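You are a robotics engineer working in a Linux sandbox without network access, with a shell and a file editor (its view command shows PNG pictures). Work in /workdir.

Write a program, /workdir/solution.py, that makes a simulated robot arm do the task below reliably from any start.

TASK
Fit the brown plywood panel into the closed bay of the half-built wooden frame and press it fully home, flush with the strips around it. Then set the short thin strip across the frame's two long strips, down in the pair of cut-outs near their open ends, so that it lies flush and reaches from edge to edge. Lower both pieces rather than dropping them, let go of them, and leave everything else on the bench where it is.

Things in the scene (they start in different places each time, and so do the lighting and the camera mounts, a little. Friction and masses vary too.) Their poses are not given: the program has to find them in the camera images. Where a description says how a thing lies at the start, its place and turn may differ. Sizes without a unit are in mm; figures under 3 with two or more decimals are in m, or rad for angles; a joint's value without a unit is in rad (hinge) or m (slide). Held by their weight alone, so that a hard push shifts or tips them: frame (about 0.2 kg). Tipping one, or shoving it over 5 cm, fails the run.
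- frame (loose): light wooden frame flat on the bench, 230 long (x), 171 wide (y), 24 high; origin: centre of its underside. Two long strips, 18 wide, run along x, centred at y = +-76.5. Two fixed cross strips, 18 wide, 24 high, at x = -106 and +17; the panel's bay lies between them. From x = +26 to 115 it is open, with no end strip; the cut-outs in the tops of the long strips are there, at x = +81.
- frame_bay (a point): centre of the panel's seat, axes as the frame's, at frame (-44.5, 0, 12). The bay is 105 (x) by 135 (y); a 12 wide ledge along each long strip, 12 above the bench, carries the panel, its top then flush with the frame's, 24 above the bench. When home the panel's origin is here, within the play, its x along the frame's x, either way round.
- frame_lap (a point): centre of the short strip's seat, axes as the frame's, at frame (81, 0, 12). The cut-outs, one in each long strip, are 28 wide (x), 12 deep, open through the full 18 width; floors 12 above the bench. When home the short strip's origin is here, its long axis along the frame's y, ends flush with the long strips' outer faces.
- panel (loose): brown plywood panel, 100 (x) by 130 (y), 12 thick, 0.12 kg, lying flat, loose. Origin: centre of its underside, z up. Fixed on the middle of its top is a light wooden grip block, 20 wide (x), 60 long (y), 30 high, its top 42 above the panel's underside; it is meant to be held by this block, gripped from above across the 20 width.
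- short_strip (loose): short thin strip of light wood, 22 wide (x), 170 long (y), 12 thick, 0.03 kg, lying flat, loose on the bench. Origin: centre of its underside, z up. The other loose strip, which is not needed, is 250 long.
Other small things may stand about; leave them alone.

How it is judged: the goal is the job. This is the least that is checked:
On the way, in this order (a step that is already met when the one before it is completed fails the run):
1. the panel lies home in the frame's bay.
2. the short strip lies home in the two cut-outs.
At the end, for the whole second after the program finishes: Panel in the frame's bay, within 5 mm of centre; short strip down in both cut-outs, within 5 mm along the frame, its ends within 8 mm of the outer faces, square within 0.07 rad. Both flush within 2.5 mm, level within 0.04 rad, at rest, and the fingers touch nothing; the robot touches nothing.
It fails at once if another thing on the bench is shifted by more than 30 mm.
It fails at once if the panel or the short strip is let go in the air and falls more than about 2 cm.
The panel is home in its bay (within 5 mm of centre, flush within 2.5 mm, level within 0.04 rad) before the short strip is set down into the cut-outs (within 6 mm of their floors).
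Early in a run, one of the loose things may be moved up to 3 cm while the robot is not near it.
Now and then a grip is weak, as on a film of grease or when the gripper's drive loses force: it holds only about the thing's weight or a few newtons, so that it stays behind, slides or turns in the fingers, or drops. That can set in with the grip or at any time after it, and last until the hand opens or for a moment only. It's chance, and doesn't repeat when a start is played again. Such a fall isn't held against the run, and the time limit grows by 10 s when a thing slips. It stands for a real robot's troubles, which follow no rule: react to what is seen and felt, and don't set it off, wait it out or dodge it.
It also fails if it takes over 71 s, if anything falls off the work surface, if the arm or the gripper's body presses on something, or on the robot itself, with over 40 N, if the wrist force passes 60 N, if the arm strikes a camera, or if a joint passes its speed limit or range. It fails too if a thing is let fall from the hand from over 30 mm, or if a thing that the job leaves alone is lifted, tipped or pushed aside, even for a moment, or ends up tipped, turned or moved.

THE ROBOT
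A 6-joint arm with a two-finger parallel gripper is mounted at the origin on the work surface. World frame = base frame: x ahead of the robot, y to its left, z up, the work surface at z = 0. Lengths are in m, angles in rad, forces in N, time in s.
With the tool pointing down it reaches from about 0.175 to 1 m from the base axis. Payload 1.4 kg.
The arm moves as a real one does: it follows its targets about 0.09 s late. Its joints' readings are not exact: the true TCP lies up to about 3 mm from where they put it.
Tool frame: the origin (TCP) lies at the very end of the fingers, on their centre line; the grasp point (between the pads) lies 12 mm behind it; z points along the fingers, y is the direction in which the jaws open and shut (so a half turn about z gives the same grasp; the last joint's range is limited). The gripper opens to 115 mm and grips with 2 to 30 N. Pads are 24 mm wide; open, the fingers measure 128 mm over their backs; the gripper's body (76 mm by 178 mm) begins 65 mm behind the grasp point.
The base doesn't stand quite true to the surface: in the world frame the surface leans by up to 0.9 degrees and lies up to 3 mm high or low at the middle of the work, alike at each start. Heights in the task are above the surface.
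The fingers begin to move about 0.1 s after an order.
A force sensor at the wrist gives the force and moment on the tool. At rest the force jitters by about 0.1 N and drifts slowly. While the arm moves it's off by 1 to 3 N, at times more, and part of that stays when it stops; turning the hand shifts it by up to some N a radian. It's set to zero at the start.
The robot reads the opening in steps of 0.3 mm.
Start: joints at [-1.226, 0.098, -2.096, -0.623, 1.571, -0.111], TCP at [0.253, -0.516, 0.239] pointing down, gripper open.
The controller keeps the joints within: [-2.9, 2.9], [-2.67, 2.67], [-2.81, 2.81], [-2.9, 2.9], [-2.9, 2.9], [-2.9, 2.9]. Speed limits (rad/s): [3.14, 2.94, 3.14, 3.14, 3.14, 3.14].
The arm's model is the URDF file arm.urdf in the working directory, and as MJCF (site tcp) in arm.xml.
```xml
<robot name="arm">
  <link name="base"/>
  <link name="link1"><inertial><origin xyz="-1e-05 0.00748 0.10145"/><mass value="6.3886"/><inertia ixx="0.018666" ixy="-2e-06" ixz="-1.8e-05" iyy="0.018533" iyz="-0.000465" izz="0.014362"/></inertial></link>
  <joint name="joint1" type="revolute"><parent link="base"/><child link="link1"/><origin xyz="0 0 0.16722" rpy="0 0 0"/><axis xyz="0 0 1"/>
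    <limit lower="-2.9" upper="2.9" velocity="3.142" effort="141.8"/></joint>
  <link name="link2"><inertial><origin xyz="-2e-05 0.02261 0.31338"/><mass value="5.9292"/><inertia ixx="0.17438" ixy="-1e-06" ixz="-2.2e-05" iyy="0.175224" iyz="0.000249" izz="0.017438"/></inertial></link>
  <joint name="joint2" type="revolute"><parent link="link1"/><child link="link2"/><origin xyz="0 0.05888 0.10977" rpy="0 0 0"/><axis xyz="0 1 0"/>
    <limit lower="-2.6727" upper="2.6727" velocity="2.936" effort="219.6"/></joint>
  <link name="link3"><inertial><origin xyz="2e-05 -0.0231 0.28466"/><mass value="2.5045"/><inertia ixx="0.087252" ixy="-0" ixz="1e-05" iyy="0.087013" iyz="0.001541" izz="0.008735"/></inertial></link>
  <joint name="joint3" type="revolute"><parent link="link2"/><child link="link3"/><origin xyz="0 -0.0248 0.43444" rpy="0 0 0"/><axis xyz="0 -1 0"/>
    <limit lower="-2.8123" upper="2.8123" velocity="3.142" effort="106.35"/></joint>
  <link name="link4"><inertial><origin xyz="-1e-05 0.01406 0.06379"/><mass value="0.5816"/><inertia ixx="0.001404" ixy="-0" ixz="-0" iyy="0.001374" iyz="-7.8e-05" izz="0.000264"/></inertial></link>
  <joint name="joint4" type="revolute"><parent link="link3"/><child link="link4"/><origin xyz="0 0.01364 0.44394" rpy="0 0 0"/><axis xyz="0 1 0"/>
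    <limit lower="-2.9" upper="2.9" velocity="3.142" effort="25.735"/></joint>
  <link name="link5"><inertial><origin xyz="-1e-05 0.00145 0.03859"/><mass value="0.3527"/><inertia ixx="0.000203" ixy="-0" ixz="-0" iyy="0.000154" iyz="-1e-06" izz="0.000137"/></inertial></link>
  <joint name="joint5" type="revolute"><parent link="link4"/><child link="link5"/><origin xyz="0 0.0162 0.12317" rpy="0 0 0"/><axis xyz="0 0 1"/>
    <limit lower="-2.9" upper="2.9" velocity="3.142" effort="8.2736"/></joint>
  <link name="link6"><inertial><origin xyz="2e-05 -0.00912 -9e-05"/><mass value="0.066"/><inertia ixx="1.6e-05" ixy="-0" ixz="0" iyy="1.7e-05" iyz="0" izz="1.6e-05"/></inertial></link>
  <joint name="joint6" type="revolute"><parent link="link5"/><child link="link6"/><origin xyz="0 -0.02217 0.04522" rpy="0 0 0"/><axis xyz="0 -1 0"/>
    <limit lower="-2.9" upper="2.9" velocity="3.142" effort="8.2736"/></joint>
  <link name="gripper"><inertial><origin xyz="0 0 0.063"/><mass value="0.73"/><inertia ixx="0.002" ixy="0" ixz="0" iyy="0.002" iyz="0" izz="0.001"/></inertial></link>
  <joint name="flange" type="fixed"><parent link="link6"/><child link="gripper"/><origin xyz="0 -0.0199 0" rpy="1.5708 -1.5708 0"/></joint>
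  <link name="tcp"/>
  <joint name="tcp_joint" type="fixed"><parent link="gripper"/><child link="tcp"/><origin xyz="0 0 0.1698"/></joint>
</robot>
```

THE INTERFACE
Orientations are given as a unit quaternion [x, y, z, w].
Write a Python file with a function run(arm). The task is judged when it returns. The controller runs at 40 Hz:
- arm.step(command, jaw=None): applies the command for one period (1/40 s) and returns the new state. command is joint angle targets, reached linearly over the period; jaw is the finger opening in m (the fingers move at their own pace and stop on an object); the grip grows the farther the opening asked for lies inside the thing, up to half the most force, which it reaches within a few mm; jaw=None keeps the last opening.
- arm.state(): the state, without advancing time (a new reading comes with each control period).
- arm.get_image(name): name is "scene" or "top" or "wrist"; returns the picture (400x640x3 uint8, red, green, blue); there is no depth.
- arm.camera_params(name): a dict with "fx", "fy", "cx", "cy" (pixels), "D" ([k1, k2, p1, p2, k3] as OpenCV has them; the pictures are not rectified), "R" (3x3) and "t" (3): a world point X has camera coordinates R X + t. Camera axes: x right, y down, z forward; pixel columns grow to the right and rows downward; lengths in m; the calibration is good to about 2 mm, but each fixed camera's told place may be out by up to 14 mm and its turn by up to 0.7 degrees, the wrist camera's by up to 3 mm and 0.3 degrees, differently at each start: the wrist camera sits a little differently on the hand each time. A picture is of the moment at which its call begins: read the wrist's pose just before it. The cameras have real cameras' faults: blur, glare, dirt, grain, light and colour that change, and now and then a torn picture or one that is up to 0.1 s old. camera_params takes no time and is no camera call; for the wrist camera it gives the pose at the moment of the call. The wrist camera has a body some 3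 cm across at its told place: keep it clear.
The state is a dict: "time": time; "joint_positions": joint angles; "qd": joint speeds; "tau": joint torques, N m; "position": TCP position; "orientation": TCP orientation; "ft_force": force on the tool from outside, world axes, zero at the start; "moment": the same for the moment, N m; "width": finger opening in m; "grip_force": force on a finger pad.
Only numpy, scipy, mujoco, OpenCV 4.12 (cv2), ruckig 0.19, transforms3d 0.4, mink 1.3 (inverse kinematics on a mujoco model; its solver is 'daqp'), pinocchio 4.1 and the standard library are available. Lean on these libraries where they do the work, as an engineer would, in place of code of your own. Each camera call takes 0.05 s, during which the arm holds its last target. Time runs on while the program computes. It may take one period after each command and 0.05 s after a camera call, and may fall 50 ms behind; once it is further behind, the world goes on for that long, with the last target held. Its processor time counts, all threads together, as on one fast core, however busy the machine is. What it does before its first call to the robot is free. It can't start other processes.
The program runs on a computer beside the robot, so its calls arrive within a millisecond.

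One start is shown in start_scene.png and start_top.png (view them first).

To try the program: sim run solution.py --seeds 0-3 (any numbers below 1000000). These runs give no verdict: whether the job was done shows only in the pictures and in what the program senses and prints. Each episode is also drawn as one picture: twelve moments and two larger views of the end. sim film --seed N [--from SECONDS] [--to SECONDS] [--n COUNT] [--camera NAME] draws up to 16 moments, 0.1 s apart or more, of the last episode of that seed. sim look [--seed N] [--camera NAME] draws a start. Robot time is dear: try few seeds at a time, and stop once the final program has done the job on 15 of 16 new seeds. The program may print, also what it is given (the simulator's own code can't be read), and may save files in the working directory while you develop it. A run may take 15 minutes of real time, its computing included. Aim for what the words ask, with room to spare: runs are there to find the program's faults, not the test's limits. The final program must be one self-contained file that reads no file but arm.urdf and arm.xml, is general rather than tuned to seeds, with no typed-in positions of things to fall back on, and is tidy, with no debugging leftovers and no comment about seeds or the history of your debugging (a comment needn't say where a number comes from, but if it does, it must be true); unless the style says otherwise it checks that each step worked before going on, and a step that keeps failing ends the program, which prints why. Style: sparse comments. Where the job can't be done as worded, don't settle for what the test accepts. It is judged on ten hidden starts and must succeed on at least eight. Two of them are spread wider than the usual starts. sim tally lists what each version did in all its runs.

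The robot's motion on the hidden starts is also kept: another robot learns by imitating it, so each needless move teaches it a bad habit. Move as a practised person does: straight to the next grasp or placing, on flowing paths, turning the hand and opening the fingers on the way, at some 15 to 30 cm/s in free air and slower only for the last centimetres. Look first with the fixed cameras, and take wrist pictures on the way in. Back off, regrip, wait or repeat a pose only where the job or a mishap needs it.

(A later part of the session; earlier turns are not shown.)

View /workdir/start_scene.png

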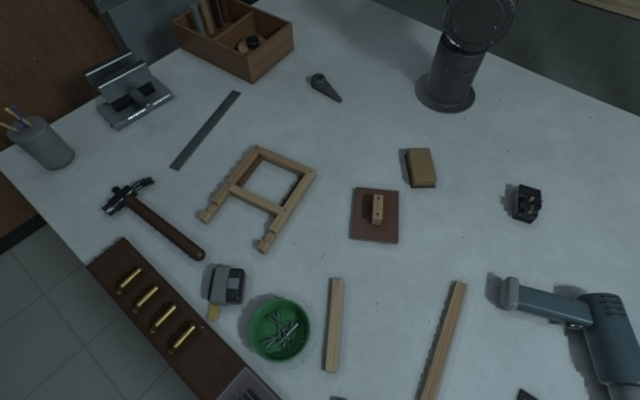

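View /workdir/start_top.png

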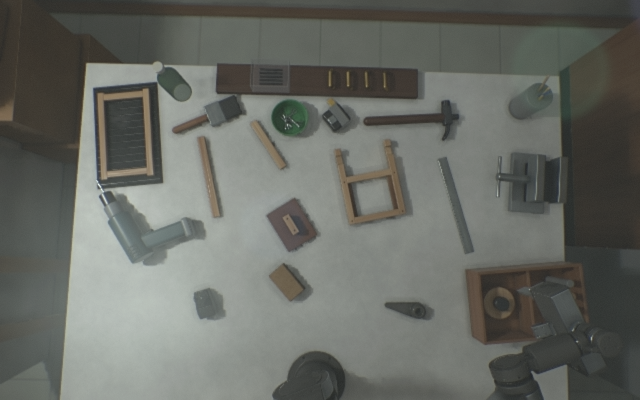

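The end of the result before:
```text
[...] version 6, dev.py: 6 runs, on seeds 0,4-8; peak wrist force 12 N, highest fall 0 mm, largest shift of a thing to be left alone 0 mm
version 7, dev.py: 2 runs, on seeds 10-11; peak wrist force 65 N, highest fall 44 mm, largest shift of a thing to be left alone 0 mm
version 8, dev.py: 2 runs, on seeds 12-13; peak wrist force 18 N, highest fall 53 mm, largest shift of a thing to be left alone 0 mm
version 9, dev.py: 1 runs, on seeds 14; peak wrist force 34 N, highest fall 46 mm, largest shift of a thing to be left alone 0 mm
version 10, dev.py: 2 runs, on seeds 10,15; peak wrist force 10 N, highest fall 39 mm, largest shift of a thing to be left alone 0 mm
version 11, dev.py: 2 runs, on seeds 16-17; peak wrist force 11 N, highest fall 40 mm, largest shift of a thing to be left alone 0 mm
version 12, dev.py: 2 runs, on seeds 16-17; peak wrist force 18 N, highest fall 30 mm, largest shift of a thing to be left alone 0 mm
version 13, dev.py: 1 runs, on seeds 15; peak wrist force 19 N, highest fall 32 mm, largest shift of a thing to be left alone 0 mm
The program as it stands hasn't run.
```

```bash
cd /workdir && sed -n 282,618p solution.py; tail -8 solution.py
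```

```text
        A seventh unknown takes up the pixel or so by which blur and glare fatten an outline.
        """
        smooth = cv2.GaussianBlur(self.log, (0, 0), 1.0 if self.hand else 0.6)
        prior = np.diag(np.r_[sigma, 1.0] ** -2)
        state, T = np.zeros(7), guess
        for reach in reaches:
            local, pixels, normals, weights = self.outline(part, T, others)
            if len(local) < 12:
                return Fit(guess)
            offset, found = self.edges(smooth, pixels, normals, weights, reach)
            target = pixels + offset[:, None] * normals
            axes = np.eye(3)[:, None]
            nudged = local + 1e-4 * np.concatenate([axes + 0 * local, np.cross(axes, local)])
            J = np.c_[((self.project(apply(T, nudged)) - pixels) * normals).sum(-1).T / 1e-4,
                      (weights == WARMTH).all(1)]
            error = offset - state[6] * J[:, 6]
            for scale in np.geomspace(0.5 * reach, 0.25 * reach, 4):
                w = found / (1 + (error / scale) ** 2) ** 2 / 2.0 ** 2
                H = J.T @ (J * w[:, None]) + prior
                state += np.linalg.solve(H, J.T @ (w * error) - prior @ state)
                T = guess @ pose(state[:3], *state[5:2:-1])
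                error = ((target - self.project(apply(T, local))) * normals).sum(1) - state[6] * J[:, 6]
        good = found & (np.abs(error) < (1.8 if self.hand else 1.0))
        return Fit(T, good.mean(), int(good.sum()), np.sqrt(np.diag(inv(H)))[:6])


def tool_pose(state):
    T = np.eye(4)
    T[:3, :3] = Rotation.from_quat(state["orientation"]).as_matrix()
    T[:3, 3] = state["position"]
    return T


def peaks(scores, xs, ys, yaws, z, count, apart):
    """The best poses of a match, no two closer than apart."""
    best, turn = scores.max(0), scores.argmax(0)
    for _ in range(count):
        i, j = np.unravel_index(best.argmax(), best.shape)
        yield best[i, j], pose((xs[i], ys[j], z), yaws[turn[i, j]])
        best[np.hypot((xs - xs[i])[:, None], ys - ys[j]) < apart] = -np.inf


# How far a pose may be out, along and about the part's own axes.
LYING = (0.02, 0.02, 0.003, 0.008, 0.008, 0.2)
FALLEN = (0.02, 0.02, 0.015, 0.1, 0.1, 0.2)
GRIPPED = (0.003, 0.002, 0.004, 0.05, 0.008, 0.02)
SHIFTED = (0.003, 0.005, 0.01, 0.15, 0.008, 0.02)
SEATED = (0.004, 0.008, 0.0005, 0.003, 0.003, 0.03)
ROUGH = (0.02, 0.02, 0.002, 0.002, 0.002, 0.2)


def strip_likeness(view, T):
    """Near 1 for pale wood that stops at both of the short strip's ends, else near 0."""
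    def colour(xs, ys):
        points = np.array(list(itertools.product(xs, ys, [6]))) * MM
        pixels = view.project(apply(T, points)).astype(np.float32)
        return np.median(cv2.remap(view.log, pixels[None], None, cv2.INTER_LINEAR)[0], axis=0)

    across, along = (-5, 0, 5), range(-70, 71, 10)
    wood = colour(across, along)
    bench = max((colour([x], along) for x in (-24, 24)), key=sum)
    warmth = max((wood - bench) @ WARMTH, 0.05)
    likeness = np.interp((wood - bench)[0], (-0.7, -0.35), (0.1, 1))
    for end in (-1, 1):
        inner, outer = (colour(across, end * np.array(ys)) - bench for ys in ((68, 72, 76), (94, 97, 100)))
        step = (inner @ WARMTH - abs(outer @ WARMTH)) / warmth
        likeness *= np.interp(step, (0, 0.8), (0.1, 1)) * np.interp(outer[0], (-1.0, -0.5), (0.3, 1))
    return likeness


def survey(views, part, centre, reach, others=()):
    """Where the fixed cameras see the part; None if they do not."""
    cell = 6 * MM
    yaws = np.linspace(0, part.period, 24 if part is PANEL else 36 if part is STRIP else 48, False)
    candidates = []
    for view in views:
        match = view.match(part, centre, reach, yaws, cell, others)
        for score, T in peaks(*match, yaws, 0, 6 if part is STRIP else 2, 0.04):
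            fit = view.fit(part, T, ROUGH, others, (4, 3))
            score *= strip_likeness(view, fit.pose) if part is STRIP else fit.support
            candidates.append((score, view, fit.pose))
    best, choice = 0.0, None
    for score, view, T in candidates:
        twins = [(s, S) for s, v, S in candidates if v is not view
                 and np.linalg.norm(S[:2, 3] - T[:2, 3]) < 0.045
                 and abs(wrap(yaw_of(S) - yaw_of(T), part.period)) < 0.15]
        s, S = max(twins, key=lambda twin: twin[0], default=(0.0, T))
        if score + s > best:
            turn = wrap(yaw_of(S) - yaw_of(T), part.period)
            best, choice = score + s, pose((S[:3, 3] + T[:3, 3]) / 2 * (1, 1, 0), yaw_of(T) + turn / 2)
    return choice if best > 0.4 else None


def best_of(fits, enough=0.8):
    """The first of a lazy series of fits that is clearly right, or else the best."""
    tried = [Fit(np.eye(4))]
    for fit in fits:
        if fit.trusted(enough):
            return fit
        tried.append(fit)
    return max(tried, key=lambda fit: fit.merit)


def search(view, part, guess, bench, others, close, fallen):
    """Fit of the part near a guess in a wrist picture; None if there is no good one."""
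    sigma = FALLEN if fallen else LYING
    yaws = yaw_of(guess) + np.radians(np.arange(-24, 25, 4))
    reach, heights = 0.03 if close else 0.06, [guess[2, 3]]
    if fallen and not close:
        yaws, reach, heights = np.linspace(0, part.period, 36, False), 0.1, bench + np.array([0, 12, 24]) * MM

    def starts():
        if close or fallen or part is FRAME:
            yield guess
        for z in heights:
            scores, xs, ys = view.match(part, np.r_[guess[:2, 3], z], reach, yaws, 3 * MM,
                                        () if part is PANEL else others)
            scores -= 0.08 * (np.hypot((xs - guess[0, 3])[:, None], ys - guess[1, 3]) / reach) ** 2
            for rank, (_, T) in enumerate(peaks(scores, xs, ys, yaws, z, 2 if close else 3, 0.012)):
                yield T
                if part is FRAME and rank == 0:     # side faces widen its outline
                    yield from (T @ pose((x, 0, 0)) for x in (-11 * MM, 11 * MM))

    fits = (view.fit(part, T, sigma, others, (20, 12, 6, 4) if fallen else (14, 7, 4)) for T in starts())
    plausible = (fit for fit in fits if -0.01 < fit.pose[2, 3] - bench < (0.06 if fallen else 0.01))
    fit = best_of(plausible, 0.82 if close else 0.9 if fallen else 0.72)
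    jumped = close and np.linalg.norm((fit.pose - guess)[:2, 3]) > 5 * MM
    return fit if fit.trusted(0.7 if jumped else 0.58) else None


# ---------------------------------------------------------------- motion

FAST, DESCENT, APPROACH, GENTLE, CREEP = 0.28, 0.15, 0.11, 0.035, 0.016
METRIC = np.array([1, 1, 1, 0.19, 0.19, 0.19])
DOWN = pose(roll=np.pi)
FLAT, HEIGHT = np.array([1, 1, 0, 1, 1, 1]), np.array([0, 0, 1, 0, 0, 0])


class Hand:
    """Moves the tool by overlapping jerk-limited strokes in x, y, z, yaw, pitch and roll."""

    def __init__(self, arm):
        self.model = mink.Configuration(mujoco.MjModel.from_xml_path("arm.xml"))
        self.task = mink.FrameTask("tcp", "site", position_cost=1.0, orientation_cost=0.3)
        self.planner = ruckig.Ruckig(1)
        self.arm, self.state = arm, arm.state()
        q = np.array(self.state["joint_positions"])
        self.model.update(q)
        self.goal = self.coordinates(self.tool)
        self.goal[3] = q[0] - q[5] + wrap(self.goal[3] - q[0] + q[5])
        self.command, self.velocity = self.goal.copy(), np.zeros(6)
        self.strokes, self.clock = [], 0.0
        self.jaw, self.held_width = None, None
        self.last_held_at = self.tool
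        self.forces, self.rest = deque([0.0], maxlen=6), 0.0

    @property
    def tool(self):
        return tool_pose(self.state)

    @property
    def end(self):
        return max((start + path.duration for start, path, *_ in self.strokes), default=self.clock)

    @staticmethod
    def coordinates(T):
        return np.r_[T[:3, 3], Rotation.from_matrix((T @ DOWN)[:3, :3]).as_euler("ZYX")]

    def nearest(self, tools):
        """Of equivalent tool poses, the coordinates of the one that needs the least turning."""
        options = []
        for T in tools:
            c = self.coordinates(T)
            bearing = np.arctan2(c[1], c[0]) - 0.1
            c[3] = bearing + wrap(c[3] - bearing)
            options.append((abs(c[3] - bearing) > 2.55, abs(c[3] - self.goal[3]), c))
        return min(options, key=lambda option: option[:2])[2]

    def stroke(self, direction, delay, **motion):
        request, path = ruckig.InputParameter(1), ruckig.Trajectory(1)
        request.max_acceleration, request.max_jerk = [0.7], [2.5]
        for key, value in motion.items():
            setattr(request, key, value)
        self.planner.calculate(request, path)
        length = path.at_time(path.duration)[0][0]
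        self.strokes.append((self.clock + delay, path, direction, length))
        self.goal = self.goal + direction * length

    def aim(self, goal, speed=FAST, axes=1, delay=0.0):
        """Add a stroke, on top of those under way, so that the given axes end at goal; return its time."""
        delta = (goal - self.goal) * axes
        length = max(np.linalg.norm(delta[:3]), np.linalg.norm((delta * METRIC)[3:]))
        if length > 1e-5:
            self.stroke(delta / length, delay, target_position=[length], max_velocity=[speed])
            return delay + self.strokes[-1][1].duration
        return 0.0

    def rise(self, z):
        self.aim(max(z, self.goal[2]), axes=HEIGHT)

    def sink(self, goal, speed, beyond=0.0):
        """Line up with goal and go down to it and beyond, the last millimetres slowly."""
        self.rest = np.median(self.forces)
        aligned = self.aim(goal, axes=FLAT)
        near = self.aim(min(goal[2] + 5 * MM, self.goal[2]), speed, HEIGHT, delay=max(aligned - 0.32, 0))
        self.aim(goal[2] - beyond, CREEP, HEIGHT, delay=max(near - 0.35, 0))

    def stop(self, lift=0.0):
        """End a slow descent at the height the tool really has, which takes the pressure off."""
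        self.strokes, self.goal = [], self.command.copy()
        self.goal[2] = self.tool[2, 3] + lift

    def brake(self):
        self.strokes, self.goal = [], self.command.copy()
        speed = np.linalg.norm(self.velocity * METRIC)
        if speed > 0.03:
            self.stroke(self.velocity / speed, 0.0, current_velocity=[speed], max_velocity=[speed],
                        control_interface=ruckig.ControlInterface.Velocity)

    def tick(self):
        self.clock += PERIOD
        self.strokes = [s for s in self.strokes if s[0] + s[1].duration > self.clock]
        command = self.goal.copy()
        for start, path, direction, length in self.strokes:
            command -= direction * (length - path.at_time(max(self.clock - start, 0))[0][0])
        self.command, self.velocity = command, (command - self.command) / PERIOD
        self.task.set_target(mink.SE3.from_matrix(pose(command[:3], *command[3:]) @ DOWN))
        for _ in range(2):
            step = mink.solve_ik(self.model, [self.task], 1.0, "daqp", damping=1e-8)
            self.model.integrate_inplace(step, 1.0)
        self.state = self.arm.step(self.model.q, self.jaw)
        self.forces.append(self.state["ft_force"][2])
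        if self.held_width:
            closed = self.held_width - self.state["width"]
            if abs(closed) < 1.5 * MM:
                self.last_held_at = self.tool
            elif closed > 4 * MM:
                self.held_width = None
                self.brake()
                raise Mishap("it slipped out of the fingers")

    def run(self, lead=0.0):
        """Carry on until lead seconds before the last stroke ends."""
        until = self.end - lead
        while self.clock < until:
            self.tick()

    def wait(self, seconds):
        for _ in range(round(seconds / PERIOD)):
            self.tick()

    def feel(self, force, lead=-0.1, floor=-np.inf):
        """Like run, but end at height floor, or with True once the tool is pushed up with force."""
        until = self.end - lead
        while self.clock < until and self.state["position"][2] > floor:
            self.tick()
            if self.forces[-1] - self.rest > force:
                return True
        return False


# ---------------------------------------------------------------- the job

LOOK_HEIGHT = 0.12      # of the fingertips, for the first wrist picture
CARRY_HEIGHT = 0.075    # of a carried piece's underside
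SEAT_CLEARANCE = 0.028  # of a piece above its seat, for the last picture
FINGER_GAP = 0.0045     # kept between the fingertips and whatever is under them
TOUCH_FORCE, PRESS_FORCE = 2.0, 5.0
ATTEMPTS = 6
WORK_AREA = np.array([0.52, 0, 0]), (0.36, 0.52)    # centre and half size
BENCH_LEAN = np.array([-0.010, 0.005])              # rise along x and y, measured with the wrist camera
FIXED_CAMERAS = ("top", "scene")
HALF_TURNS = (np.eye(4), pose(yaw=np.pi))


@dataclass
class Piece:
    part: Part
    seat: np.ndarray      # home pose in the frame
    play: tuple           # about that pose, along the frame's x and y
    width: float          # across the grip
    opening: float
    grip_height: float    # of the fingertips above the underside
    clearance: float      # of the fingertips above the grip, for the last picture
    holds: tuple = (0,)   # places along its length where it may be gripped


ALONG_STRIP = (0, 0.015, -0.015, 0.03, -0.03, 0.045, -0.045)
PANEL_PIECE = Piece(PANEL, pose((-0.0445, 0, 0.012)), play=(0.0025, 0.0025), width=0.020, opening=0.050,
                    grip_height=0.021, clearance=0.040)
STRIP_PIECE = Piece(STRIP, pose((0.081, 0, 0.012)), play=(0.003, 0.003), width=0.022, opening=0.042,
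                    grip_height=0.0, clearance=0.072, holds=ALONG_STRIP)
# A strip that has fallen on its edge is set across the frame's top, leaning past its tipping angle.
EDGE_PIECE = Piece(STRIP_ON_EDGE, pose((0.030, 0, 0.0274), pitch=0.6), play=(), width=0.012, opening=0.032,
                   grip_height=0.012, clearance=0.072, holds=ALONG_STRIP)


class Job:
    def __init__(self, arm):
        self.arm, self.hand = arm, Hand(arm)
        self.park = self.hand.goal.copy()
        self.where = {}     # world pose of each part as last seen
        self.held = None    # pose of the held piece in the tool frame
        self.gripped = None  # that pose when the fingers closed
        self.levels = []    # bench heights, less the lean, seen from close by

    def on_bench(self, T):
        level = np.median(self.levels) if self.levels else 0.0
        return pose((*T[:2, 3], level + BENCH_LEAN @ (T[:2, 3] - WORK_AREA[0][:2])), yaw_of(T))

    def others(self, part):
        return [(other, T) for other, T in self.where.items() if other is not part]

    def note(self, part, fit, fallen):
        flat = self.on_bench(fit.pose)
        propped = fallen and (tilt_of(fit.pose) > 0.06 or fit.pose[2, 3] > flat[2, 3] + 6 * MM)
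        self.where[part] = fit.pose if propped else flat

    def locate(self, view, part, close, fallen=False):
        """Update the part's pose from a wrist picture; None if it is not seen well enough."""
        flat = self.on_bench(self.where[part])
        fit = search(view, part, self.where[part] if fallen else flat, flat[2, 3], self.others(part), close, fallen)
        if fit:
            if close and not fallen and part is not STRIP:
                self.levels.append(fit.pose[2, 3] - BENCH_LEAN @ (fit.pose[:2, 3] - WORK_AREA[0][:2]))
            self.note(part, fit, fallen)
        return fit

    def look_round(self):
        """Find the three parts with the fixed cameras."""
        for _ in range(3):
            views = [View(self.arm, name) for name in FIXED_CAMERAS]
            for part in (FRAME, PANEL, STRIP):
                if part not in self.where:
                    T = survey(views, part, *WORK_AREA, self.others(part))
                    if T is None:
                        break
    try:
        job.look_round()
        job.fit_piece(PANEL_PIECE, last=False)
        job.look_again(STRIP, 0.06)
        job.fit_piece(STRIP_PIECE, last=True)
        print("the panel and the short strip are home")
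    except Failure as failure:
        print(f"stopped: {failure}")
```

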